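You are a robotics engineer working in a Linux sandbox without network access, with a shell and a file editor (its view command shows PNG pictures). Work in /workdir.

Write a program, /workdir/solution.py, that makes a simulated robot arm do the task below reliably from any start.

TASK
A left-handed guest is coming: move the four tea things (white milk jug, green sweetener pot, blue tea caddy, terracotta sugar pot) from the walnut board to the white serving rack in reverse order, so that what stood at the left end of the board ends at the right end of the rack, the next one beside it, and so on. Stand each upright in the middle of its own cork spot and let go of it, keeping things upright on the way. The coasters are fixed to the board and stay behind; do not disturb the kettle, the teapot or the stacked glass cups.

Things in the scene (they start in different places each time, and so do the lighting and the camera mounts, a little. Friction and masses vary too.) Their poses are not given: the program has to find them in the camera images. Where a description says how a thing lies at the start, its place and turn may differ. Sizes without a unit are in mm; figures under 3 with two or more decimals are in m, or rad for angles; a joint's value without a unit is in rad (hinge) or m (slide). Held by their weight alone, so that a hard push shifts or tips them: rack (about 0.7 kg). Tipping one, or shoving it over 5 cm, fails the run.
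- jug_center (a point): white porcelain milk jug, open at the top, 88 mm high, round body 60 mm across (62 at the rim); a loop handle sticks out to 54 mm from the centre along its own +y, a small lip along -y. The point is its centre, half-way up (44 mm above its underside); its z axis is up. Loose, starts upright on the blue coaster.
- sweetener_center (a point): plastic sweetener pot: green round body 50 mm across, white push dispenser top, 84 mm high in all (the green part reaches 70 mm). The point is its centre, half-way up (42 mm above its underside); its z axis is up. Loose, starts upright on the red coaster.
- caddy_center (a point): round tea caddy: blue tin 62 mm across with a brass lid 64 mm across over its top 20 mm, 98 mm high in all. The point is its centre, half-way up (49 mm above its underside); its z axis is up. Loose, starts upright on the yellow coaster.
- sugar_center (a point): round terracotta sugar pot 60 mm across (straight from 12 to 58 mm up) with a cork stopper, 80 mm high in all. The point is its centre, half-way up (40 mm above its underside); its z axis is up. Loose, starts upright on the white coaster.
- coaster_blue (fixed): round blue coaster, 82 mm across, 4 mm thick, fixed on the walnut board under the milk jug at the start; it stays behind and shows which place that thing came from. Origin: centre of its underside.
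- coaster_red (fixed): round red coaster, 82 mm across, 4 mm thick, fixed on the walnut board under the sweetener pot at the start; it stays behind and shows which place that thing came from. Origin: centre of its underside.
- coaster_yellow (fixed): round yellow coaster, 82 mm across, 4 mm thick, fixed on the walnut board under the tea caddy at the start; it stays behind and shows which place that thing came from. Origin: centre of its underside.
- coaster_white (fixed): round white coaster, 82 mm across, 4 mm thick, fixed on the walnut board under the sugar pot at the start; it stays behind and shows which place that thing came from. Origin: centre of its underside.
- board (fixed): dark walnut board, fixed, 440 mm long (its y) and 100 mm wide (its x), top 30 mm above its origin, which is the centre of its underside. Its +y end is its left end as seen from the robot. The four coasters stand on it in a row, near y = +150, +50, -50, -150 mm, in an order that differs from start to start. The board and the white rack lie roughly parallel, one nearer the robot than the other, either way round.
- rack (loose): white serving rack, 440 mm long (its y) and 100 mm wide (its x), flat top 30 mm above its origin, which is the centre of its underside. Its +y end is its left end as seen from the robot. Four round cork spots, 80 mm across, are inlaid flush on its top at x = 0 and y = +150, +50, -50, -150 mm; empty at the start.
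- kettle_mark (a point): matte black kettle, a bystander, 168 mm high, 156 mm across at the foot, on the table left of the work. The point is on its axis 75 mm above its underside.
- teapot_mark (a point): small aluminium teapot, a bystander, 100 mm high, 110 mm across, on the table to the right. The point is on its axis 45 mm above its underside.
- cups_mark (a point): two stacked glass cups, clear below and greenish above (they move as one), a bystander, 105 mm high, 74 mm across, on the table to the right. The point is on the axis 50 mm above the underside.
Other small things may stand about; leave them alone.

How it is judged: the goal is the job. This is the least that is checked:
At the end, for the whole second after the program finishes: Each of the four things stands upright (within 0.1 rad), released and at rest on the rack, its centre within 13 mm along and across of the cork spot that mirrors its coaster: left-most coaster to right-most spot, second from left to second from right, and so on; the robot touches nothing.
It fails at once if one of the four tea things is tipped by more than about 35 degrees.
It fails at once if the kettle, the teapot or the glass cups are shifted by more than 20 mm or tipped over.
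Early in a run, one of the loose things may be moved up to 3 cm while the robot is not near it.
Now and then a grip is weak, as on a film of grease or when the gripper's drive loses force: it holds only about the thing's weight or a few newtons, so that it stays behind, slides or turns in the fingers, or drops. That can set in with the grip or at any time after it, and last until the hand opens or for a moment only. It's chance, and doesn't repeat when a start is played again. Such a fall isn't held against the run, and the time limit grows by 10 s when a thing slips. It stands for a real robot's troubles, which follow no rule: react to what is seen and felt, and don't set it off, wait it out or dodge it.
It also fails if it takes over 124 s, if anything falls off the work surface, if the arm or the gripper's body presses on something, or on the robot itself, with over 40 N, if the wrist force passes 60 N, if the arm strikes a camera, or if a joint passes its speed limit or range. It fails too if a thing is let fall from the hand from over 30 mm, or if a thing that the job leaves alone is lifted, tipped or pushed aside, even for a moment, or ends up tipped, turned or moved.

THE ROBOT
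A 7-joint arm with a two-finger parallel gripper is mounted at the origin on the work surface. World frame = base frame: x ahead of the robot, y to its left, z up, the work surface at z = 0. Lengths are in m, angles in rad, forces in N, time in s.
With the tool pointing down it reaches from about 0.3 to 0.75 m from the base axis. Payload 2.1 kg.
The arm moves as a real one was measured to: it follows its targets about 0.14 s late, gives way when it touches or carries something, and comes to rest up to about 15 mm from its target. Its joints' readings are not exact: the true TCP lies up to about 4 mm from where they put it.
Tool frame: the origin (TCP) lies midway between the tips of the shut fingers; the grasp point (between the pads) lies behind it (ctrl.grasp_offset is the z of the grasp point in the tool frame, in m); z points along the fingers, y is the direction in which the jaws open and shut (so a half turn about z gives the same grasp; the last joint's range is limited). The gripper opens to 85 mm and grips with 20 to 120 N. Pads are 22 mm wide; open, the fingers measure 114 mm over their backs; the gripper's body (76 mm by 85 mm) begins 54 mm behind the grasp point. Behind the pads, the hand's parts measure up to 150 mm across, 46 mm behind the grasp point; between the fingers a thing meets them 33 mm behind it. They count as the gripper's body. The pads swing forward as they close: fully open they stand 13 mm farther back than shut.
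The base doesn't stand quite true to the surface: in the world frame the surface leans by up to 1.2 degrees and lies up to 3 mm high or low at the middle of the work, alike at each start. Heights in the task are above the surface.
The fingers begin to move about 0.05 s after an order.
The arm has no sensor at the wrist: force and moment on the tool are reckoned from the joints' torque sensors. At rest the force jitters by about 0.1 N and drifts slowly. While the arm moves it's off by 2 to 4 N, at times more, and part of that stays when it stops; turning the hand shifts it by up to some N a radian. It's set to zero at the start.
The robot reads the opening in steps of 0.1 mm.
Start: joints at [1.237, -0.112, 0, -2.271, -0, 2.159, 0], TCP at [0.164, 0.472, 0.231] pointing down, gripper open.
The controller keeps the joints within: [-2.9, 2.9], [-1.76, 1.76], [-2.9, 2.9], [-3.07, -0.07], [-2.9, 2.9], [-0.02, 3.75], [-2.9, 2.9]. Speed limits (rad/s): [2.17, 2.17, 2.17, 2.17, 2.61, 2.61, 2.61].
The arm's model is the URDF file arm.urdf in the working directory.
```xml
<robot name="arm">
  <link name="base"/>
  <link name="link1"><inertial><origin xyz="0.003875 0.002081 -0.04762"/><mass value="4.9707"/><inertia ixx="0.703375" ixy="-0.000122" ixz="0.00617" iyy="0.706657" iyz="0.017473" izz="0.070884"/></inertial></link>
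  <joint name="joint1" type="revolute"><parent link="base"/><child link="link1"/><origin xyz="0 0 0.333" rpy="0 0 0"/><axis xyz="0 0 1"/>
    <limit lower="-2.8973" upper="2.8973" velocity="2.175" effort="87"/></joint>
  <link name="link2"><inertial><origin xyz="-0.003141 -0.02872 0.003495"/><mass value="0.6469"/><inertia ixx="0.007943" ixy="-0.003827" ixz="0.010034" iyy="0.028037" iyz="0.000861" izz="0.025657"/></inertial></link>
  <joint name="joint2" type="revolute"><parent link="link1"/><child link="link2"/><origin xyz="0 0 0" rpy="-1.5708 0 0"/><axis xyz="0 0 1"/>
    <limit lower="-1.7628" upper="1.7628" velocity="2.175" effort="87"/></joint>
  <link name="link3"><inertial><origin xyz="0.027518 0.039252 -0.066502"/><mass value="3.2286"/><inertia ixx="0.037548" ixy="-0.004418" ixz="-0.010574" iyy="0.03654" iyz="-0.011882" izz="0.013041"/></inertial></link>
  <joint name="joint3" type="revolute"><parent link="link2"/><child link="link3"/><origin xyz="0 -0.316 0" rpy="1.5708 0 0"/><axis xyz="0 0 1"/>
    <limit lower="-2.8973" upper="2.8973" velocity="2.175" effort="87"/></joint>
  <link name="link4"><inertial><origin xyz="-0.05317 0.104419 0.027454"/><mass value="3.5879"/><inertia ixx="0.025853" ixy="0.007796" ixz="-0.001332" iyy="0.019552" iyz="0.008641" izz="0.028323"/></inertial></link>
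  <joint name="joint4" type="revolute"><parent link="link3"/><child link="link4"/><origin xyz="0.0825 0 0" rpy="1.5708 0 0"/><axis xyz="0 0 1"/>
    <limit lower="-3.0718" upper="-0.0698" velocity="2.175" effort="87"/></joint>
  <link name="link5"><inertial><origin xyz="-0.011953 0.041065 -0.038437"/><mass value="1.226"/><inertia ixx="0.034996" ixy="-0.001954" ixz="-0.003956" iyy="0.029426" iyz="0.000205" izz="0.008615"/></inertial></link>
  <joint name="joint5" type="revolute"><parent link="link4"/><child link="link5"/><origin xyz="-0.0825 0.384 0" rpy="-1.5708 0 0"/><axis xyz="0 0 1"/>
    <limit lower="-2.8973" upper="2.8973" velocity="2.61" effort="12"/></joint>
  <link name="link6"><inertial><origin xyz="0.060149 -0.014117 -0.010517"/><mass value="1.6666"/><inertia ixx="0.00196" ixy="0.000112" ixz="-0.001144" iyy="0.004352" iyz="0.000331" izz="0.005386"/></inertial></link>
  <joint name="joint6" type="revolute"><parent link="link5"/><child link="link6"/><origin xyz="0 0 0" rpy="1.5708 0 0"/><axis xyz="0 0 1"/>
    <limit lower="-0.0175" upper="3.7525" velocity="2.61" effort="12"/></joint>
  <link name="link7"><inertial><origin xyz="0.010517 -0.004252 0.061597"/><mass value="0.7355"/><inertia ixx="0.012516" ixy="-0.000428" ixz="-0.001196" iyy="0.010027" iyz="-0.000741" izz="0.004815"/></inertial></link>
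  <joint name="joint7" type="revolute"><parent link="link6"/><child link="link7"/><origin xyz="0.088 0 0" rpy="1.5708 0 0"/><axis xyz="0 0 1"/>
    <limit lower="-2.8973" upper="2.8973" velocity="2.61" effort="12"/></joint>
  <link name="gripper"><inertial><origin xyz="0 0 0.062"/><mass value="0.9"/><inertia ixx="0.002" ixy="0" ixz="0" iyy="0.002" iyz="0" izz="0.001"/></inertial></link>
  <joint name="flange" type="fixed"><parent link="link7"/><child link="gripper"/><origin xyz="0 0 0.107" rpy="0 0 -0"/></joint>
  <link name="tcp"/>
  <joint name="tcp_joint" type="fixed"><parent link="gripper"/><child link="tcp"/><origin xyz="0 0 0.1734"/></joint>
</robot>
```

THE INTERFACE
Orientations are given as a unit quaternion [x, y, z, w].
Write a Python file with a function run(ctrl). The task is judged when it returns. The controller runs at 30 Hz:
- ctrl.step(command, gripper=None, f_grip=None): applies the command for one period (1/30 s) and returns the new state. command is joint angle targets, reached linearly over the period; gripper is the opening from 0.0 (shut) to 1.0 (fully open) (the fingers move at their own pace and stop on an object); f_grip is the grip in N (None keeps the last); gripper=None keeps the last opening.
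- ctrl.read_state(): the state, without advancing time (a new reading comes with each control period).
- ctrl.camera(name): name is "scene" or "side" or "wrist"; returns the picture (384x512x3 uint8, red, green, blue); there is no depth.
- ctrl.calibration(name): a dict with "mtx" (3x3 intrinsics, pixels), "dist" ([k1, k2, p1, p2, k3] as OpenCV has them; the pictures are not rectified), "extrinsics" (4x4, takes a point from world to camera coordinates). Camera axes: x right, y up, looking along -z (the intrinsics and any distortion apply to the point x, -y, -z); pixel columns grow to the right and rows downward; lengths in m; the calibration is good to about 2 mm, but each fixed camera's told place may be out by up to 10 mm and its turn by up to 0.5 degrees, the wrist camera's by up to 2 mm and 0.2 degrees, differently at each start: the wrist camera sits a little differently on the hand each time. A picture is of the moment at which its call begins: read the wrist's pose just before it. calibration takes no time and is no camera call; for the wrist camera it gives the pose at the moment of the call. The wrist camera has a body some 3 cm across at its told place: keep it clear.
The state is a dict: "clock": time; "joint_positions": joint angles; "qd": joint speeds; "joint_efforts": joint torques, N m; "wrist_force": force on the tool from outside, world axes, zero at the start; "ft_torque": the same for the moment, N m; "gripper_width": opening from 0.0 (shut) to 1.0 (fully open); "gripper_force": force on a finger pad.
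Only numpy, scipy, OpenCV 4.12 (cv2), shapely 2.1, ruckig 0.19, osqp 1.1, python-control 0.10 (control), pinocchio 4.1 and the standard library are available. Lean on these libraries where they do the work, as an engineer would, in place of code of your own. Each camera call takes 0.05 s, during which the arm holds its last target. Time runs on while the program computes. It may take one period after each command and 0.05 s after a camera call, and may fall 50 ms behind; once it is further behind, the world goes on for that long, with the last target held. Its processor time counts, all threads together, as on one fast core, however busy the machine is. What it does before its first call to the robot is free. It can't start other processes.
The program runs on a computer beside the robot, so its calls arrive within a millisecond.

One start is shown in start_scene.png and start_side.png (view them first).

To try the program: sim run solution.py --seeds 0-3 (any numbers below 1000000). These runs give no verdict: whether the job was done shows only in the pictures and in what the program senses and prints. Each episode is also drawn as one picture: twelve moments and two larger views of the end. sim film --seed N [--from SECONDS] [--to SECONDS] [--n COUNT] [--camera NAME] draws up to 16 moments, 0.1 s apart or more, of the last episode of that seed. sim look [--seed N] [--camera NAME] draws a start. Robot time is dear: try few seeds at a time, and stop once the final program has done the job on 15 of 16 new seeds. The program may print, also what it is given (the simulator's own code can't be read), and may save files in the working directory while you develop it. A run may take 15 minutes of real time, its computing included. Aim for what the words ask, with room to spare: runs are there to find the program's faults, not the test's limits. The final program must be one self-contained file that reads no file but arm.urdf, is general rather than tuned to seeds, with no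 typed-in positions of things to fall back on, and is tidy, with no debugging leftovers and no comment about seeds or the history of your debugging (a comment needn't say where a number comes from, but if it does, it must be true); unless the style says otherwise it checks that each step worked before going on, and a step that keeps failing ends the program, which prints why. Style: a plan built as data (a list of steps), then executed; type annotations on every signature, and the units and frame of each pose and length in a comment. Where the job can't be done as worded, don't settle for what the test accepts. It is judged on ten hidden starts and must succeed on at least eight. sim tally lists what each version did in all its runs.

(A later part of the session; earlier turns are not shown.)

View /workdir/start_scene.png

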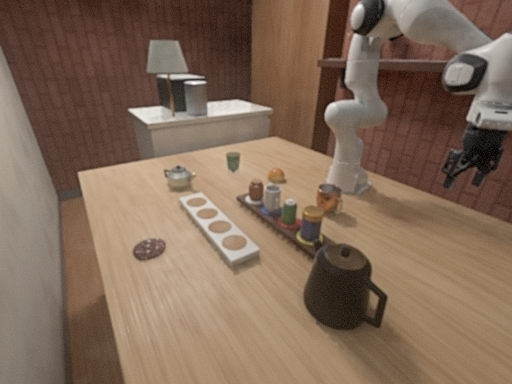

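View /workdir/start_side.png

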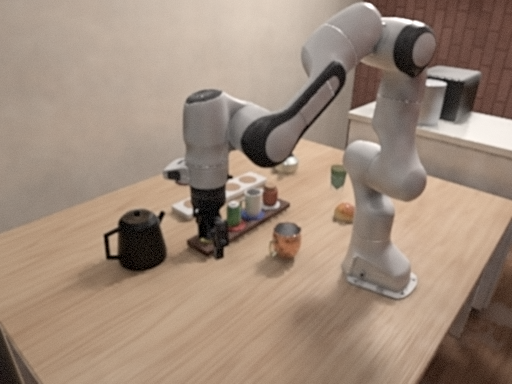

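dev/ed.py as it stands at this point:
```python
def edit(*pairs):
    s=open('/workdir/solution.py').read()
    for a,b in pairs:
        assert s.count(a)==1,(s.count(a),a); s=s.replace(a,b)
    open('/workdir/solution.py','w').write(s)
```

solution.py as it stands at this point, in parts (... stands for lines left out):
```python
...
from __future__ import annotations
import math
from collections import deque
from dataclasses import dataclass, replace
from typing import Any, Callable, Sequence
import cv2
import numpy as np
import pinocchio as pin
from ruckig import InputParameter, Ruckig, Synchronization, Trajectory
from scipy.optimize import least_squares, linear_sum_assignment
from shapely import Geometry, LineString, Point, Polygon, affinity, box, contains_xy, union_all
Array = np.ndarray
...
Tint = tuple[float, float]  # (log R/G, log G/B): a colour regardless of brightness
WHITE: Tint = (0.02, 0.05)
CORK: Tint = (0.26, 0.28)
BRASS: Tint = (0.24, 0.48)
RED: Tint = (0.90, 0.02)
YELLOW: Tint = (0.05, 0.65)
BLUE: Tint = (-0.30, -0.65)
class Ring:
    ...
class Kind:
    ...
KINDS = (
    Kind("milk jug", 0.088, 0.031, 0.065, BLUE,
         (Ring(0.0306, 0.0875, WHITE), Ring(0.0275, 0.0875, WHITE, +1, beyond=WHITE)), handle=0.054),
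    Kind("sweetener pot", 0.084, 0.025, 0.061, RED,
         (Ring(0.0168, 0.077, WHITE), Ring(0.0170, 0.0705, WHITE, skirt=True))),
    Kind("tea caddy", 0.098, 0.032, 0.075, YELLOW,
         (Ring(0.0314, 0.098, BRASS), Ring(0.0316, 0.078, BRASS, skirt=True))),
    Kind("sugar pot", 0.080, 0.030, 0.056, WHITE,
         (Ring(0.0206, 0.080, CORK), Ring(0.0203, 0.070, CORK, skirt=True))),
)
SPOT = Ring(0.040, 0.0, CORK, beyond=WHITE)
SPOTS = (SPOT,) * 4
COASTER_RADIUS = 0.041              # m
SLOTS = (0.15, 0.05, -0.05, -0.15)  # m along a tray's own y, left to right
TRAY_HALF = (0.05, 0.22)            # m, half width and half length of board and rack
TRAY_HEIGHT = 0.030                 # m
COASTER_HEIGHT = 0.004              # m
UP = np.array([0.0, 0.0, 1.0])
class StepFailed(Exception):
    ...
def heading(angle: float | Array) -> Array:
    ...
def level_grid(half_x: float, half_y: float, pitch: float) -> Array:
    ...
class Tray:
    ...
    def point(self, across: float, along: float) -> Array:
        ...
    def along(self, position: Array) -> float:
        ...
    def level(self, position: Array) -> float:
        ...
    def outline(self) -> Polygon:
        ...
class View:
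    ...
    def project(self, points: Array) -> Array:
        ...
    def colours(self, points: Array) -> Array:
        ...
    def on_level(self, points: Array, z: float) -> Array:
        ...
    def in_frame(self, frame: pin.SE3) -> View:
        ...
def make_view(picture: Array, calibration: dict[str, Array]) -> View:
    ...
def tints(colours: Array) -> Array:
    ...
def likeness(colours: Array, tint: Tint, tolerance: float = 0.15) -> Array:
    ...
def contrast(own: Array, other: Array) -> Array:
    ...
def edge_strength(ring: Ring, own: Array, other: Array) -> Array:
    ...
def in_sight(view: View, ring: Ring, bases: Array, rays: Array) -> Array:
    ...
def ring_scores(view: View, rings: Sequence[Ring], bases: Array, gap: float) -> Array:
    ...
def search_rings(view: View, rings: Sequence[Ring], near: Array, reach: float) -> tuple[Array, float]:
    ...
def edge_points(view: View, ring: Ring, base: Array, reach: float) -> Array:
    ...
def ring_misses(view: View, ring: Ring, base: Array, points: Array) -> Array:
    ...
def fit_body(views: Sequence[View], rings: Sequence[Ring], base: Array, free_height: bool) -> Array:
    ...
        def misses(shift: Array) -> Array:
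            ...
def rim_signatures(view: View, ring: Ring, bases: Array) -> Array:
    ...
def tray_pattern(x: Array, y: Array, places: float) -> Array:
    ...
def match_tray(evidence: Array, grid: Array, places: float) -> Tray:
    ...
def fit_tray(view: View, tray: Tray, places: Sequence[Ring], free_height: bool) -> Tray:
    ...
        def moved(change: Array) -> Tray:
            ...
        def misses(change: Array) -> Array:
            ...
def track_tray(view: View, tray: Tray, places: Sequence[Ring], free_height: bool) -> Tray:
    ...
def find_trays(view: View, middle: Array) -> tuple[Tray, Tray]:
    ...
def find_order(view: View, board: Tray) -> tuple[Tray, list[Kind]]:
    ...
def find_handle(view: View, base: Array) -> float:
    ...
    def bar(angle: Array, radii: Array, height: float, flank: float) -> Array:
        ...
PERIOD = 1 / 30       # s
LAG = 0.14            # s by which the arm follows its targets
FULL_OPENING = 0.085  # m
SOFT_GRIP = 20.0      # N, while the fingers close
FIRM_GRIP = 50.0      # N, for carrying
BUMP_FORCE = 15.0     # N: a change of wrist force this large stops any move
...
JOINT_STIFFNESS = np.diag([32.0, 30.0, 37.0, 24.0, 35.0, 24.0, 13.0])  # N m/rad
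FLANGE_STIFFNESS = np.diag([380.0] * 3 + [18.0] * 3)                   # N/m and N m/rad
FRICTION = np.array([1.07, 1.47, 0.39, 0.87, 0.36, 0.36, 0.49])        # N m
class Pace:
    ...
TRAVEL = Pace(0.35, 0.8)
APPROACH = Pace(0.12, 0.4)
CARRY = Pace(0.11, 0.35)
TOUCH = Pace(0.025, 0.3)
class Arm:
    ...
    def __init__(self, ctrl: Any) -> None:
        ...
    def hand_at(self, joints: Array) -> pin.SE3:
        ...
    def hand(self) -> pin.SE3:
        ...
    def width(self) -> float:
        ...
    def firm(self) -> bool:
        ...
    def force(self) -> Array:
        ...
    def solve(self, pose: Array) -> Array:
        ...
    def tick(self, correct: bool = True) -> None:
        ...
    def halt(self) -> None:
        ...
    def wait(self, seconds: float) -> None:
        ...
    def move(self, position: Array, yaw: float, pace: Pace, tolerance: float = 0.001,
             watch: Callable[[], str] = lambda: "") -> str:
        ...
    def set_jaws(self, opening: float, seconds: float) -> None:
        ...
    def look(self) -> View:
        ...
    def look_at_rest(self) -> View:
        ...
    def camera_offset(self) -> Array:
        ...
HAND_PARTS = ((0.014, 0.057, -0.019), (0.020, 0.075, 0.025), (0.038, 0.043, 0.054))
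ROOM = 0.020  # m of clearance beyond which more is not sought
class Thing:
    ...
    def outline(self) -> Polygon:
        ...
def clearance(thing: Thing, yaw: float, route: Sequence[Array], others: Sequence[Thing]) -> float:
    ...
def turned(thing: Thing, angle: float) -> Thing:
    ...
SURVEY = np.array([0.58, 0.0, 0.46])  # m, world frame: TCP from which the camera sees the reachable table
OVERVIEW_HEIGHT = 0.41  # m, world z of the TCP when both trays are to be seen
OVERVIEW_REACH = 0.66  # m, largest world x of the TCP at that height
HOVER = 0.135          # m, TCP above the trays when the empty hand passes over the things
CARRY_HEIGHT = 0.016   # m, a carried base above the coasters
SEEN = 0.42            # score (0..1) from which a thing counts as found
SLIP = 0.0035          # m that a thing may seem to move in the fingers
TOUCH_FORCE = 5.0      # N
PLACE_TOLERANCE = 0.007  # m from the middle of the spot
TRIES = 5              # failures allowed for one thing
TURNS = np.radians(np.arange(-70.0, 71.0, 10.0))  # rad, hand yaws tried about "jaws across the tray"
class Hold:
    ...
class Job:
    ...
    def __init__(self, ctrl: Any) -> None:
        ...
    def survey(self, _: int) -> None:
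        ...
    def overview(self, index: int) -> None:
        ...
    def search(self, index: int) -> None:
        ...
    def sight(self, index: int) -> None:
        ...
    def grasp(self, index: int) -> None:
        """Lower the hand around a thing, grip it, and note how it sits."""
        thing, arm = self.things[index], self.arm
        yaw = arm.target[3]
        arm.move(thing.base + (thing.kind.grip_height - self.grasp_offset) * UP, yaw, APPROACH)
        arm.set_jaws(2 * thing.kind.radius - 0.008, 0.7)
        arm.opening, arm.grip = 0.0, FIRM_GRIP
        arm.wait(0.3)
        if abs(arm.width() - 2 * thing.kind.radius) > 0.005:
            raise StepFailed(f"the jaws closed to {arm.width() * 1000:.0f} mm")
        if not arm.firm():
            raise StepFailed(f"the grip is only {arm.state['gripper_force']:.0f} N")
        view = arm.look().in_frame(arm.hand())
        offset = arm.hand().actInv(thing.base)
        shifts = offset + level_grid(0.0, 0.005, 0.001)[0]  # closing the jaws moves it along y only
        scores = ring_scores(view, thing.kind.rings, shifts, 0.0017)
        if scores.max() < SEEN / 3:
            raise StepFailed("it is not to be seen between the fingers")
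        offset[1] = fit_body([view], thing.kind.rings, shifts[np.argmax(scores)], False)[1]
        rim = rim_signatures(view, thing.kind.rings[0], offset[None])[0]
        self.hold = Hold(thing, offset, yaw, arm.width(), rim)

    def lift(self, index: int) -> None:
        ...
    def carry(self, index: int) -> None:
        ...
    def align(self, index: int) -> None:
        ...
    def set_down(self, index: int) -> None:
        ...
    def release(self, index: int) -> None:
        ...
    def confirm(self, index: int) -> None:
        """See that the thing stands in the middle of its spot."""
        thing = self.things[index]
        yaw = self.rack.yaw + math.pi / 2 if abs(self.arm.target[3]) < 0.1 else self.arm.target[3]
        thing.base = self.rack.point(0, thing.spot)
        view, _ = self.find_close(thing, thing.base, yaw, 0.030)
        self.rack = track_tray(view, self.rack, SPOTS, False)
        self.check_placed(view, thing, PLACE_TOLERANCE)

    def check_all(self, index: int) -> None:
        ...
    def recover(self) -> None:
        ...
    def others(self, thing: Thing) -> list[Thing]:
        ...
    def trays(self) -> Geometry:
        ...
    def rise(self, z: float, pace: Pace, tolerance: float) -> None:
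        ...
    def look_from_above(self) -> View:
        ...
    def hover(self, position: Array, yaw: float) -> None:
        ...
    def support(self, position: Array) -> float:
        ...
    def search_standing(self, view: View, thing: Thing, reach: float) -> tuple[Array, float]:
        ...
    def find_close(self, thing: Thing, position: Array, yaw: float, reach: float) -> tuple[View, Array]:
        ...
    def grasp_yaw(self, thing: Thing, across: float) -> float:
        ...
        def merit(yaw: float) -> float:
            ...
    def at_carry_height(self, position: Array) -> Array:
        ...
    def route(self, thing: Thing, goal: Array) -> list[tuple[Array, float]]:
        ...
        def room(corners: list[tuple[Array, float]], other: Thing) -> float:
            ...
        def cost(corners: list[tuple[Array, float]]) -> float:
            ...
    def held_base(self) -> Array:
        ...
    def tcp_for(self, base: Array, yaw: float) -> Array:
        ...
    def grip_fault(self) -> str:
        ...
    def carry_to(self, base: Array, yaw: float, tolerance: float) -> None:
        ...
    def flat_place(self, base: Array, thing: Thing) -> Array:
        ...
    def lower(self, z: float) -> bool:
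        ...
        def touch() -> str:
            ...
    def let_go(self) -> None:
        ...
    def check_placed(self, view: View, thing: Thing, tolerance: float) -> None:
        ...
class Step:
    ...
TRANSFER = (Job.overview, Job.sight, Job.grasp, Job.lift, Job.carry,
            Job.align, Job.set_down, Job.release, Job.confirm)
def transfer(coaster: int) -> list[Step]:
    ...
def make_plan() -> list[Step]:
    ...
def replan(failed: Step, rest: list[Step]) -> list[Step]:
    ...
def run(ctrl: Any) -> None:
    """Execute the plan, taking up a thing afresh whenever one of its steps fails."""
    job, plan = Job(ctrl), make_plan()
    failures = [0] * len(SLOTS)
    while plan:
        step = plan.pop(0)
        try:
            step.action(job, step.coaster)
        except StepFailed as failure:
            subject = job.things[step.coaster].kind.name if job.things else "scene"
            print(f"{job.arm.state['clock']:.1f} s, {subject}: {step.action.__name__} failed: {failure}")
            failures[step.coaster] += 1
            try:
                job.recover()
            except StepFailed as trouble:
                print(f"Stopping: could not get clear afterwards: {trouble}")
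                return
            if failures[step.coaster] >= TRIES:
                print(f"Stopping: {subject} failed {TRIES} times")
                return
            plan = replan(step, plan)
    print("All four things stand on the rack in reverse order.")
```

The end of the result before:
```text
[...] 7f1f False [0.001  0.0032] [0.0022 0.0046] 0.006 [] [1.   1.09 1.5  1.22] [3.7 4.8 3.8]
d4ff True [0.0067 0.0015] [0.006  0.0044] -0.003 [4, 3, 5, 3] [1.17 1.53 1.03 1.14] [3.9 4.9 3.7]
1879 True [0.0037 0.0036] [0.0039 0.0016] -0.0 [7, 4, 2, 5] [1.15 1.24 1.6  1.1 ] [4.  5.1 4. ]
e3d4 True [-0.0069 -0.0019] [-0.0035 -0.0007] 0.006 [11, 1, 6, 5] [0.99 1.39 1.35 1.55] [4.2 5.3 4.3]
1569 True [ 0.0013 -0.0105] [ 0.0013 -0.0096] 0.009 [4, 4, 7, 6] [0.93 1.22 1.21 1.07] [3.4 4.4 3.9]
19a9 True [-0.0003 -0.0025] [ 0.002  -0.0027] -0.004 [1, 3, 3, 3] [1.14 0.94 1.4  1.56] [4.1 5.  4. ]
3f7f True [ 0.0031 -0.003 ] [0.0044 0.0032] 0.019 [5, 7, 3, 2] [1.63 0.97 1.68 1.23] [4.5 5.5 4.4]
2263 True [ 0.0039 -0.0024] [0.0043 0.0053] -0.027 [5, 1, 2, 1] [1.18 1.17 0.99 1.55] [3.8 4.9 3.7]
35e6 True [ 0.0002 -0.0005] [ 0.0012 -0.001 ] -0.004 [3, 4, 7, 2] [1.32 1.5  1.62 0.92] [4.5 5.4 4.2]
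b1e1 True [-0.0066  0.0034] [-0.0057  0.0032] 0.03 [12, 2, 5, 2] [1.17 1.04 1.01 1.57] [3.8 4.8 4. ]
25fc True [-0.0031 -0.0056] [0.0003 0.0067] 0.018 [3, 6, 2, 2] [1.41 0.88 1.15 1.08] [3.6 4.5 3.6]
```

```bash
cd /workdir/dev; python3 - <<'E'
from ed import edit
edit(('''        yaw = self.rack.yaw + math.pi / 2 if abs(self.arm.target[3]) < 0.1 else self.arm.target[3]
''',''),("self.find_close(thing, thing.base, yaw, 0.030)","self.find_close(thing, thing.base, self.rack.yaw + math.pi / 2, 0.030)"),
('''        self.hold = Hold(thing, offset''','''        self.hold = Hold(thing, offset'''),
('''                print(f"Stopping: {subject} failed {TRIES} times")''','''                print(f"Stopping after {TRIES} failures with the {subject}; the last: {failure}")'''))
E
cd ..; sed -n '1,/^# -* the job/p' solution.py; python3 -m pyflakes solution.py 2>&1 | head; awk 'length>120' solution.py
```

```text
"""Move the four tea things from the walnut board to the serving rack, in reverse order.

Everything is measured with the wrist camera, by fitting circles of known size (the tops of the
things, the cork spots) to its pictures. Each thing is gripped from above, carried low around the
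others while the camera watches it for slipping, and set down by touch.

Units are m, rad, s and N. World frame: the robot's base, x ahead, y left, z up.
Hand frame: origin at the TCP, x as the tool's, z up out of the hand; the jaws move along its y.
A thing's "base" is the centre of its underside.
"""
from __future__ import annotations

import math
from collections import deque
from dataclasses import dataclass, replace
from typing import Any, Callable, Sequence

import cv2
import numpy as np
import pinocchio as pin
from ruckig import InputParameter, Ruckig, Synchronization, Trajectory
from scipy.optimize import least_squares, linear_sum_assignment
from shapely import Geometry, LineString, Point, Polygon, affinity, box, contains_xy, union_all

Array = np.ndarray
cv2.setNumThreads(1)

# ---------------------------------------------------------------- what the things look like

Tint = tuple[float, float]  # (log R/G, log G/B): a colour regardless of brightness
WHITE: Tint = (0.02, 0.05)
CORK: Tint = (0.26, 0.28)
BRASS: Tint = (0.24, 0.48)
RED: Tint = (0.90, 0.02)
YELLOW: Tint = (0.05, 0.65)
BLUE: Tint = (-0.30, -0.65)


@dataclass(frozen=True)
class Ring:
    """A level, circular edge on a body, about the body's upright axis."""
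    radius: float       # m
    height: float       # m above the body's underside
    tint: Tint          # colour of the face that the edge bounds
    side: int = -1      # -1: that face lies inside the circle, +1: outside
    beyond: Tint | None = None  # colour across the edge, where that is known
    skirt: bool = False  # lies under the top, so that only the part facing the camera shows


@dataclass(frozen=True)
class Kind:
    """One of the four tea things."""
    name: str
    height: float       # m
    radius: float       # m, of the body where it is gripped
    grip_height: float  # m above its underside, where the grasp point goes
    coaster: Tint
    rings: tuple[Ring, ...]  # the first bounds its top
    handle: float = 0.0  # m from the axis to the handle's end; 0 without a handle


KINDS = (
    Kind("milk jug", 0.088, 0.031, 0.065, BLUE,
         (Ring(0.0306, 0.0875, WHITE), Ring(0.0275, 0.0875, WHITE, +1, beyond=WHITE)), handle=0.054),
    Kind("sweetener pot", 0.084, 0.025, 0.061, RED,
         (Ring(0.0168, 0.077, WHITE), Ring(0.0170, 0.0705, WHITE, skirt=True))),
    Kind("tea caddy", 0.098, 0.032, 0.075, YELLOW,
         (Ring(0.0314, 0.098, BRASS), Ring(0.0316, 0.078, BRASS, skirt=True))),
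    Kind("sugar pot", 0.080, 0.030, 0.056, WHITE,
         (Ring(0.0206, 0.080, CORK), Ring(0.0203, 0.070, CORK, skirt=True))),
)
SPOT = Ring(0.040, 0.0, CORK, beyond=WHITE)
SPOTS = (SPOT,) * 4
COASTER_RADIUS = 0.041              # m
SLOTS = (0.15, 0.05, -0.05, -0.15)  # m along a tray's own y, left to right
TRAY_HALF = (0.05, 0.22)            # m, half width and half length of board and rack
TRAY_HEIGHT = 0.030                 # m
COASTER_HEIGHT = 0.004              # m
UP = np.array([0.0, 0.0, 1.0])


class StepFailed(Exception):
    """A step did not have the effect it should have had."""


def heading(angle: float | Array) -> Array:
    """Level unit vector(s) at `angle` (rad, about z from the x axis)."""
    return np.stack([np.cos(angle), np.sin(angle), np.zeros_like(angle)], axis=-1)


def level_grid(half_x: float, half_y: float, pitch: float) -> Array:
    """Level offsets (rows along x, columns along y, 3) about zero; all in m."""
    x, y = (np.arange(-round(h / pitch), round(h / pitch) + 1) * pitch for h in (half_x, half_y))
    return np.stack(np.broadcast_arrays(x[:, None], y[None, :], 0.0), axis=-1)


@dataclass(frozen=True)
class Tray:
    """The board or the rack."""
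    centre: Array       # m, world frame: the middle of its top
    yaw: float          # rad about world z
    slope: float = 0.0  # rise of its top per m along its own y

    def point(self, across: float, along: float) -> Array:
        """World position (m) of the point of its top at tray-frame (x, y) in m."""
        length = heading(self.yaw + math.pi / 2) + self.slope * UP
        return self.centre + across * heading(self.yaw) + along * length

    def along(self, position: Array) -> float:
        """Tray-frame y (m) of a world position (m)."""
        return float((position - self.centre) @ heading(self.yaw + math.pi / 2))

    def level(self, position: Array) -> float:
        """World z (m) of the plane of its top at a world position (m)."""
        return float(self.centre[2] + self.slope * self.along(position))

    def outline(self) -> Polygon:
        """Its top in world x, y (m)."""
        return Polygon([self.point(i * TRAY_HALF[0], j * TRAY_HALF[1])[:2]
                        for i, j in ((1, 1), (-1, 1), (-1, -1), (1, -1))])


# ---------------------------------------------------------------- seeing

@dataclass(frozen=True)
class View:
    """An undistorted wrist picture with its camera's pose."""
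    picture: Array    # float32 RGB
    matrix: Array     # 3x4, world (m) to homogeneous pixels
    eye: Array        # m, world frame: the camera's position

    def project(self, points: Array) -> Array:
        """Pixels of world points (..., 3) in m."""
        pixels = points @ self.matrix[:, :3].T + self.matrix[:, 3]
        return pixels[..., :2] / pixels[..., 2:]

    def colours(self, points: Array) -> Array:
        """Colours seen at world points (..., n, 3) in m; black outside the picture."""
        pixels = self.project(points).astype(np.float32).reshape(-1, points.shape[-2], 2)
        return cv2.remap(self.picture, pixels, None, cv2.INTER_LINEAR).reshape(points.shape)

    def on_level(self, points: Array, z: float) -> Array:
        """Where the sight lines through world points (..., 3) meet world height z; all in m."""
        rays = points - self.eye
        return self.eye + rays * (z - self.eye[2]) / rays[..., 2:]

    def in_frame(self, frame: pin.SE3) -> View:
        """The same view taking points in another frame, given by its world pose (m)."""
        return View(self.picture, self.matrix @ frame.homogeneous, frame.actInv(self.eye))


def make_view(picture: Array, calibration: dict[str, Array]) -> View:
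    """Undistort a picture and pair it with its calibration."""
    mtx, extrinsics = calibration["mtx"], calibration["extrinsics"]
    return View(cv2.undistort(picture, mtx, calibration["dist"]).astype(np.float32),
                mtx @ np.diag([1.0, -1.0, -1.0]) @ extrinsics[:3],
                np.linalg.inv(extrinsics)[:3, 3])


def tints(colours: Array) -> Array:
    """The tints (..., 2) of colours (..., 3)."""
    return -np.diff(np.log(colours + 4.0), axis=-1)


def likeness(colours: Array, tint: Tint, tolerance: float = 0.15) -> Array:
    """How well colours (..., 3) match a tint, from 0 to 1; dark ones match nothing.

    In glare red and then green are clipped, so there they are allowed to fall short.
    """
    lit = np.clip((colours.sum(axis=-1) - 150.0) / 100.0, 0.0, 1.0)
    miss = tints(colours) - np.float32(tint)
    miss[(colours[..., :2] > 245.0) & (miss < 0.0)] = 0.0
    return lit * np.exp(-0.5 * np.square(miss).sum(axis=-1) / tolerance ** 2)


def contrast(own: Array, other: Array) -> Array:
    """Difference in brightness and tint between colours (..., 3): about 1 for a clear edge."""
    step = np.linalg.norm(own - other, axis=-1) / (0.25 * np.linalg.norm(own, axis=-1) + 1.0)
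    return np.hypot(step, np.linalg.norm(tints(own) - tints(other), axis=-1) / 0.2)


def edge_strength(ring: Ring, own: Array, other: Array) -> Array:
    """Evidence, from 0 to 1, from the colours on the two sides of a ring."""
    strength = likeness(own, ring.tint) * contrast(own, other)
    return np.minimum(strength if ring.beyond is None else strength * likeness(other, ring.beyond), 1.0)


def in_sight(view: View, ring: Ring, bases: Array, rays: Array) -> Array:
    """Along which unit `rays` from its axis a body at `bases` (m, world frame) shows its ring."""
    return (view.eye - bases) @ rays.T > (ring.radius + 0.010 if ring.skirt else -math.inf)


def ring_scores(view: View, rings: Sequence[Ring], bases: Array, gap: float) -> Array:
    """Share (0..1) of the rings seen for a body at each of `bases` (n, 3; m, world frame).

    The colours are compared `gap` (m) to either side of each edge.
    """
    rays = heading(np.linspace(0, 2 * math.pi, 36, endpoint=False))
    total, count = np.zeros(len(bases)), np.zeros(len(bases))
    for ring in rings:
        centres = bases[:, None] + ring.height * UP
        own, other = (view.colours(centres + (ring.radius + s * ring.side * gap) * rays) for s in (1, -1))
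        shown = in_sight(view, ring, bases, rays)
        total += (shown * edge_strength(ring, own, other)).sum(axis=1)
        count += shown.sum(axis=1)
    return total / count


def search_rings(view: View, rings: Sequence[Ring], near: Array, reach: float) -> tuple[Array, float]:
    """Best base position within `reach` of `near` at its height (m, world frame), and its score.

    The edges count, and so does the top within the first ring having its tint evenly all over.
    """
    bases = near + level_grid(reach, reach, 0.002).reshape(-1, 3)
    turns = np.arange(20)
    face = heading(2.4 * turns) * 0.85 * rings[0].radius * np.sqrt((turns[:, None] + 0.5) / len(turns))
    top = view.colours(bases[:, None] + rings[0].height * UP + face)
    tinted = np.minimum(likeness(top, rings[0].tint, 0.2).mean(axis=1) / 0.85, 1.0)
    even = np.exp(-0.5 * tints(top).var(axis=1).sum(axis=1) / 0.15 ** 2)
    scores = ring_scores(view, rings, bases, 0.0017) * tinted * even
    return bases[np.argmax(scores)], float(scores.max())


def edge_points(view: View, ring: Ring, base: Array, reach: float) -> Array:
    """World points (n, 3) where the ring of a body at `base` shows, within `reach` of it; all in m."""
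    pitch, gap = 0.0002, 4
    count = round(reach / pitch) + gap
    radii = ring.radius - ring.side * pitch * np.arange(-count, count + 1)
    rays = heading(np.linspace(0, 2 * math.pi, 72, endpoint=False))
    points = base + ring.height * UP + rays[:, None] * radii[:, None]
    colours = view.colours(points)
    own, other = colours[:, :-2 * gap], colours[:, 2 * gap:]
    step = np.linalg.norm(own - other, axis=-1)
    best = np.argmax(step * (edge_strength(ring, own, other) > 0.15), axis=1)
    found = (best > 0) & (best < step.shape[1] - 1) & in_sight(view, ring, base, rays)
    return points[np.arange(len(rays)), best + gap][found]


def ring_misses(view: View, ring: Ring, base: Array, points: Array) -> Array:
    """Radial misses (m) of edge points from the ring of a body at `base` (m, world frame)."""
    seen = view.on_level(points, base[2] + ring.height)
    return np.linalg.norm(seen[:, :2] - base[:2], axis=1) - ring.radius


def fit_body(views: Sequence[View], rings: Sequence[Ring], base: Array, free_height: bool) -> Array:
    """Refine the base position (m, world frame) of a body on the edges in the views."""
    for reach in (0.003, 0.0016):
        edges = [(v, r, edge_points(v, r, base, reach)) for v in views for r in rings]
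        start = base

        def misses(shift: Array) -> Array:
            prior = shift * (0.01, 0.01, 0.01 if free_height else 30.0)
            return np.concatenate([ring_misses(v, r, start + shift, p) for v, r, p in edges] + [prior])

        base = start + least_squares(misses, np.zeros(3), loss="soft_l1", f_scale=0.0003).x
    return base


def rim_signatures(view: View, ring: Ring, bases: Array) -> Array:
    """Unit vectors describing the edge facing the camera, for `bases` (n, 3; m, hand frame)."""
    rays = heading(np.radians(np.linspace(105.0, 255.0, 41)))
    radii = ring.radius + np.arange(-0.010, 0.0012, 0.0004)
    colours = view.colours(bases[:, None, None] + ring.height * UP + rays[:, None] * radii[:, None])
    steps = (colours[:, :, 2:] - colours[:, :, :-2]).reshape(len(bases), -1)
    steps /= np.sqrt(np.abs(steps) + 8.0)
    return steps / (np.linalg.norm(steps, axis=1, keepdims=True) + 1e-6)


def tray_pattern(x: Array, y: Array, places: float) -> Array:
    """Weights over tray-frame (x, y) in m: `places` on the round places, 1 between, -1 around the tray."""
    outside = np.maximum(np.abs(x) - TRAY_HALF[0], np.abs(y) - TRAY_HALF[1])
    on_place = np.min([np.hypot(x, y - slot) for slot in SLOTS], axis=0) < SPOT.radius
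    return np.where(outside < 0, np.where(on_place, places, 1.0), np.where(outside < 0.012, -1.0, 0.0))


def match_tray(evidence: Array, grid: Array, places: float) -> Tray:
    """The tray whose pattern best fits evidence (0..1) sampled on a level grid (m, world frame)."""
    cells = level_grid(0.14, 0.25, float(grid[1, 0, 0] - grid[0, 0, 0]))
    found = []
    for yaw in np.radians(np.arange(-20.0, 20.1, 1.0)):
        template = tray_pattern(cells @ heading(yaw), cells @ heading(yaw + math.pi / 2), places)
        scores = cv2.matchTemplate(evidence.astype(np.float32), template.astype(np.float32), cv2.TM_CCORR)
        _, score, _, (j, i) = cv2.minMaxLoc(scores)
        found.append((score, Tray(grid[i + cells.shape[0] // 2, j + cells.shape[1] // 2], float(yaw))))
    return max(found, key=lambda f: f[0])[1]


def fit_tray(view: View, tray: Tray, places: Sequence[Ring], free_height: bool) -> Tray:
    """Refine a tray's pose on the edges of its four round places, given left to right."""
    stiffness = np.array([0.01, 0.01, 0.01, 0.02, 0.02] if free_height else [0.01, 0.01, 30.0, 0.02, 30.0])
    for reach in (0.006, 0.003, 0.002):
        edges = [(ring, slot, edge_points(view, ring, tray.point(0, slot), reach))
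                 for ring, slot in zip(places, SLOTS)]
        start = tray

        def moved(change: Array) -> Tray:
            return Tray(start.centre + change[:3], start.yaw + change[3], start.slope + change[4])

        def misses(change: Array) -> Array:
            return np.concatenate([ring_misses(view, ring, moved(change).point(0, slot), points)
                                   for ring, slot, points in edges] + [stiffness * change])

        tray = moved(least_squares(misses, np.zeros(5), loss="soft_l1", f_scale=0.0004).x)
    return tray


def track_tray(view: View, tray: Tray, places: Sequence[Ring], free_height: bool) -> Tray:
    """Find a tray again by its round places, allowing for a shift of some centimetres."""
    shifts = level_grid(0.042, 0.042, 0.003).reshape(-1, 3)
    scores = sum(ring_scores(view, [ring], tray.point(0, slot) + shifts, 0.003) for ring, slot in zip(places, SLOTS))
    if scores.max() < 0.12:
        raise StepFailed("none of the tray's round places is to be seen")
    return fit_tray(view, replace(tray, centre=tray.centre + shifts[np.argmax(scores)]), places, free_height)


def find_trays(view: View, middle: Array) -> tuple[Tray, Tray]:
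    """The board (roughly) and the rack, from a view of the area around `middle` (m, world frame)."""
    grid = level_grid(0.38, 0.52, 0.004) + (middle[0], middle[1], TRAY_HEIGHT)
    colours = view.colours(grid)
    rack = fit_tray(view, match_tray(likeness(colours, WHITE, 0.1), grid, -0.2), SPOTS, True)
    if ring_scores(view, [SPOT], np.array([rack.point(0, slot) for slot in SLOTS]), 0.003).mean() < 0.25:
        raise StepFailed("the rack is not to be seen")
    grey = colours.mean(axis=-1)
    table = np.median(colours[grey > 40], axis=0)
    unlike_table = (np.linalg.norm(tints(colours) - tints(table), axis=-1) > 0.1) | (grey < 0.45 * table.mean())
    on_rack = contains_xy(rack.outline().buffer(0.004), grid[..., 0], grid[..., 1])
    board = match_tray(unlike_table & ~on_rack & (grey > 0.15 * table.mean()), grid, 0.6)
    return Tray(np.r_[board.centre[:2], rack.level(board.centre)], board.yaw, rack.slope), rack


def find_order(view: View, board: Tray) -> tuple[Tray, list[Kind]]:
    """The board, fitted to its coasters, and the thing belonging to each of them, left to right.

    The row is also tried one place to either side of where the rough `board` puts it.
    """
    pitch = SLOTS[0] - SLOTS[1]
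    rim = 0.036 * heading(np.linspace(0, 2 * math.pi, 36, endpoint=False))
    evidence = np.zeros((len(SLOTS) + 2, len(KINDS)))
    for i, slot in enumerate((SLOTS[0] + pitch, *SLOTS, SLOTS[-1] - pitch)):
        coaster = board.point(0, slot) + COASTER_HEIGHT * UP
        for j, kind in enumerate(KINDS):
            evidence[i, j] = (likeness(view.colours(coaster + rim), kind.coaster, 0.2).mean()
                              + search_rings(view, kind.rings, coaster, 0.036)[1])
    rows = []
    for first in range(3):
        slots, kinds = linear_sum_assignment(evidence[first:first + len(SLOTS)], maximize=True)
        rows.append((evidence[first + slots, kinds], [KINDS[j] for j in kinds], (1 - first) * pitch))
    scores, order, shift = max(rows, key=lambda row: row[0].sum())
    if np.count_nonzero(scores > 0.6) < len(KINDS) - 1:  # three settle the fourth
        raise StepFailed("the tea things are not to be seen on the board")
    coasters = [Ring(COASTER_RADIUS, COASTER_HEIGHT, kind.coaster) for kind in order]
    return track_tray(view, replace(board, centre=board.point(0, shift)), coasters, False), order


def find_handle(view: View, base: Array) -> float:
    """Direction (rad about world z) of the handle of the jug at `base` (m, world frame)."""
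    angles = np.radians(np.arange(0.0, 360.0, 2.0))

    def bar(angle: Array, radii: Array, height: float, flank: float) -> Array:
        line = base + height * UP + heading(angle)[:, None] * radii[:, None]
        aside = flank * heading(angle + math.pi / 2)[:, None]
        own = view.colours(line)
        steps = [np.linalg.norm(own - view.colours(line + s * aside), axis=-1) for s in (1, -1)]
        return (likeness(own, WHITE) * np.minimum(np.minimum(*steps) / 80.0, 1.0)).mean(axis=1)

    handle = bar(angles, np.linspace(0.036, 0.051, 8), 0.070, 0.008)
    lip = bar(angles + math.pi, np.linspace(0.033, 0.038, 4), 0.086, 0.011)
    scores = handle + 0.5 * lip
    return float(angles[np.argmax(sum(np.roll(scores, i) for i in range(-2, 3)))])


# ---------------------------------------------------------------- moving

PERIOD = 1 / 30       # s
LAG = 0.14            # s by which the arm follows its targets
FULL_OPENING = 0.085  # m
SOFT_GRIP = 20.0      # N, while the fingers close
FIRM_GRIP = 50.0      # N, for carrying
BUMP_FORCE = 15.0     # N: a change of wrist force this large stops any move
# The arm's approximate springiness and friction.
JOINT_STIFFNESS = np.diag([32.0, 30.0, 37.0, 24.0, 35.0, 24.0, 13.0])  # N m/rad
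FLANGE_STIFFNESS = np.diag([380.0] * 3 + [18.0] * 3)                   # N/m and N m/rad
FRICTION = np.array([1.07, 1.47, 0.39, 0.87, 0.36, 0.36, 0.49])        # N m


@dataclass(frozen=True)
class Pace:
    """Limits of a move, along each world axis."""
    speed: float         # m/s
    acceleration: float  # m/s^2


TRAVEL = Pace(0.35, 0.8)
APPROACH = Pace(0.12, 0.4)
CARRY = Pace(0.11, 0.35)
TOUCH = Pace(0.025, 0.3)


class Arm:
    """Straight moves of the TCP with the tool pointing down, the gripper and the wrist camera."""

    def __init__(self, ctrl: Any) -> None:
        self.ctrl = ctrl
        self.model = pin.buildModelFromUrdf("arm.urdf")
        self.data = self.model.createData()
        self.tcp, self.flange = self.model.getFrameId("tcp"), self.model.getFrameId("gripper")
        self.state = ctrl.read_state()
        self.opening = FULL_OPENING  # m, as ordered
        self.grip = SOFT_GRIP        # N, as ordered
        self.error = np.zeros(7)     # rad by which the joints trail where they should be by now
        self.trim = np.zeros(7)      # rad, the integral of that error, added to the targets
        self.sent: deque[tuple[float, Array]] = deque(maxlen=12)  # (s, rad): recent joint targets
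        self.joints = np.zeros(7)    # rad, the latest of them
        self.target = np.zeros(4)    # world x, y, z (m) of the TCP and the hand's yaw (rad)
        self.halt()

    def hand_at(self, joints: Array) -> pin.SE3:
        """World pose (m) of the hand frame at joint angles in rad."""
        pin.framesForwardKinematics(self.model, self.data, joints)
        tool = self.data.oMf[self.tcp]
        return pin.SE3(tool.rotation @ np.diag([1.0, -1.0, -1.0]), tool.translation.copy())

    def hand(self) -> pin.SE3:
        """World pose (m) of the hand frame as measured."""
        return self.hand_at(np.asarray(self.state["joint_positions"]))

    def width(self) -> float:
        """Measured opening in m."""
        return FULL_OPENING * float(self.state["gripper_width"])

    def firm(self) -> bool:
        """Whether the pads press about as hard as is needed for carrying."""
        return self.state["gripper_force"] > FIRM_GRIP / 2

    def force(self) -> Array:
        """Force on the tool in N, world axes."""
        return np.asarray(self.state["wrist_force"])

    def solve(self, pose: Array) -> Array:
        """Joint angles (rad) near the last target for a pose: world x, y, z in m, yaw in rad."""
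        joints, free = self.joints.copy(), [0, 1, 3, 4, 5, 6]
        rotation = pin.exp3(pose[3] * UP)
        for _ in range(10):
            hand = self.hand_at(joints)
            error = np.r_[pose[:3] - hand.translation, pin.log3(rotation @ hand.rotation.T)]
            if np.abs(error).max() < 1e-5:
                break
            jacobian = pin.computeFrameJacobian(self.model, self.data, joints, self.tcp,
                                                pin.LOCAL_WORLD_ALIGNED)[:, free]
            joints[free] += np.linalg.solve(jacobian.T @ jacobian + 1e-4 * np.eye(6), jacobian.T @ error)
            joints[3] = min(joints[3], -0.55)  # short of the stretched elbow
        return np.clip(joints, self.model.lowerPositionLimit + 0.1, self.model.upperPositionLimit - 0.1)

    def tick(self, correct: bool = True) -> None:
        """Send the target for one period; with `correct`, work against friction and tracking error."""
        before, self.joints = self.joints, self.solve(self.target)
        command = self.joints + self.trim
        if correct:
            jacobian = pin.computeFrameJacobian(self.model, self.data, self.joints, self.flange,
                                                pin.LOCAL_WORLD_ALIGNED)
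            stiffness = JOINT_STIFFNESS + jacobian.T @ FLANGE_STIFFNESS @ jacobian
            wanted_speed = (self.joints - before) / PERIOD + 5.0 * self.error
            command += self.error + np.linalg.solve(stiffness, 0.8 * FRICTION * np.tanh(wanted_speed / 0.05))
        self.state = self.ctrl.step(command, self.opening / FULL_OPENING, self.grip)
        self.sent.append((self.state["clock"], self.joints))
        times, targets = zip(*self.sent)
        due = [np.interp(self.state["clock"] - LAG, times, column) for column in np.transpose(targets)]
        self.error = np.clip(due - np.asarray(self.state["joint_positions"]), -0.04, 0.04)
        if correct:
            self.trim = np.clip(self.trim + 3.5 * PERIOD * self.error, -0.06, 0.06)

    def halt(self) -> None:
        """Make the place where the hand now is the target."""
        hand = self.hand()
        self.target = np.r_[hand.translation, math.atan2(hand.rotation[1, 0], hand.rotation[0, 0])]
        self.joints = np.array(self.state["joint_positions"])
        self.joints[[2, 4]] = 0.0
        self.joints = self.solve(self.target)
        self.error = np.zeros(7)
        self.sent.clear()

    def wait(self, seconds: float) -> None:
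        """Hold the target as it is."""
        for _ in range(round(seconds / PERIOD)):
            self.tick(correct=False)

    def move(self, position: Array, yaw: float, pace: Pace, tolerance: float = 0.001,
             watch: Callable[[], str] = lambda: "") -> str:
        """Move the TCP to a world position (m) and yaw (rad), to within `tolerance` (m) if it can.

        Halts as soon as `watch` names an event, and returns that; otherwise returns "".
        """
        request, path = InputParameter(4), Trajectory(4)
        request.current_position, request.target_position = list(self.target), [*position, yaw]
        request.max_velocity = [pace.speed] * 3 + [3.5 * pace.speed]
        request.max_acceleration = [pace.acceleration] * 3 + [3.5 * pace.acceleration]
        request.max_jerk = [8.0 * a for a in request.max_acceleration]
        request.synchronization = Synchronization.Phase
        Ruckig(4).calculate(request, path)
        self.state = self.ctrl.read_state()
        start, resting_force, elapsed = self.state["clock"], self.force(), 0.0
        while True:
            elapsed = min(self.ctrl.read_state()["clock"] - start, elapsed + 2 * PERIOD) + PERIOD
            self.target = np.array(path.at_time(min(elapsed, path.duration))[0])
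            self.tick()
            if event := watch():
                self.halt()
                return event
            if np.linalg.norm(self.force() - resting_force) > BUMP_FORCE:
                self.halt()
                raise StepFailed("the hand bumped into something")
            miss = np.linalg.norm(self.hand().translation - position)
            if elapsed > path.duration and miss < tolerance:
                return ""
            if elapsed > path.duration + 0.9:
                if miss > tolerance + 0.004:
                    raise StepFailed(f"the hand stopped {miss * 1000:.0f} mm from its target")
                return ""

    def set_jaws(self, opening: float, seconds: float) -> None:
        """Ease the jaws to an opening in m and wait until they stand still."""
        self.grip = SOFT_GRIP
        for self.opening in np.linspace(min(self.width(), FULL_OPENING), opening, round(seconds / PERIOD)):
            self.tick(correct=False)
        for _ in range(15):
            before = self.width()
            self.wait(0.1)
            if abs(self.width() - before) < 0.0003:
                return

    def look(self) -> View:
        """Take a wrist picture."""
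        self.state = self.ctrl.read_state()
        calibration = self.ctrl.calibration("wrist")
        return make_view(self.ctrl.camera("wrist"), calibration)

    def look_at_rest(self) -> View:
        """Take a wrist picture once the arm has stopped."""
        for _ in range(15):
            if np.abs(self.state["qd"]).max() < 0.025:
                break
            self.tick(correct=False)
        return self.look()

    def camera_offset(self) -> Array:
        """Position (m, hand frame) of the wrist camera."""
        self.state = self.ctrl.read_state()
        return self.hand().actInv(np.linalg.inv(self.ctrl.calibration("wrist")["extrinsics"])[:3, 3])


# ---------------------------------------------------------------- keeping clear

# Parts of the open hand: half sizes along hand x and y, and underside above the grasp point; in m.
HAND_PARTS = ((0.014, 0.057, -0.019), (0.020, 0.075, 0.025), (0.038, 0.043, 0.054))
ROOM = 0.020  # m of clearance beyond which more is not sought


@dataclass
class Thing:
    """A tea thing as last seen."""
    kind: Kind
    spot: float          # m along the rack's own y: where it has to go
    base: Array          # m, world frame
    handle: float | None = None  # rad about world z, if it has one and that has been seen

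    def outline(self) -> Polygon:
        """What it covers in world x, y (m)."""
        body = Point(self.base[:2]).buffer(self.kind.radius)
        if self.handle is None:
            return body
        lip, end = (self.base + r * heading(self.handle) for r in (-0.036, self.kind.handle - 0.005))
        return body.union(LineString([lip[:2], end[:2]]).buffer(0.006))


def clearance(thing: Thing, yaw: float, route: Sequence[Array], others: Sequence[Thing]) -> float:
    """Least gap (m; negative if they overlap) between the others and a thing held at a hand yaw (rad).

    `route` lists the corners (m, world frame) of the way that its base takes.
    """
    outline = affinity.translate(thing.outline(), -thing.base[0], -thing.base[1])
    parts = [(outline, 0.0)] + [(affinity.rotate(box(-x, -y, x, y), yaw, use_radians=True), thing.kind.grip_height + z)
                                for x, y, z in HAND_PARTS]
    lowest, least = min(corner[2] for corner in route), math.inf
    for part, height in parts:
        stops = [affinity.translate(part, *corner[:2]) for corner in route]
        swept = union_all(stops + [a.union(b).convex_hull for a, b in zip(stops, stops[1:])])
        for other in others:
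            if other.base[2] + other.kind.height + 0.005 > lowest + height:
                shape = other.outline()
                least = min(least, swept.distance(shape) - math.sqrt(swept.intersection(shape).area))
    return least


def turned(thing: Thing, angle: float) -> Thing:
    """The thing after a turn about its axis by `angle` (rad)."""
    return thing if thing.handle is None else replace(thing, handle=thing.handle + angle)


# ---------------------------------------------------------------- the job
```

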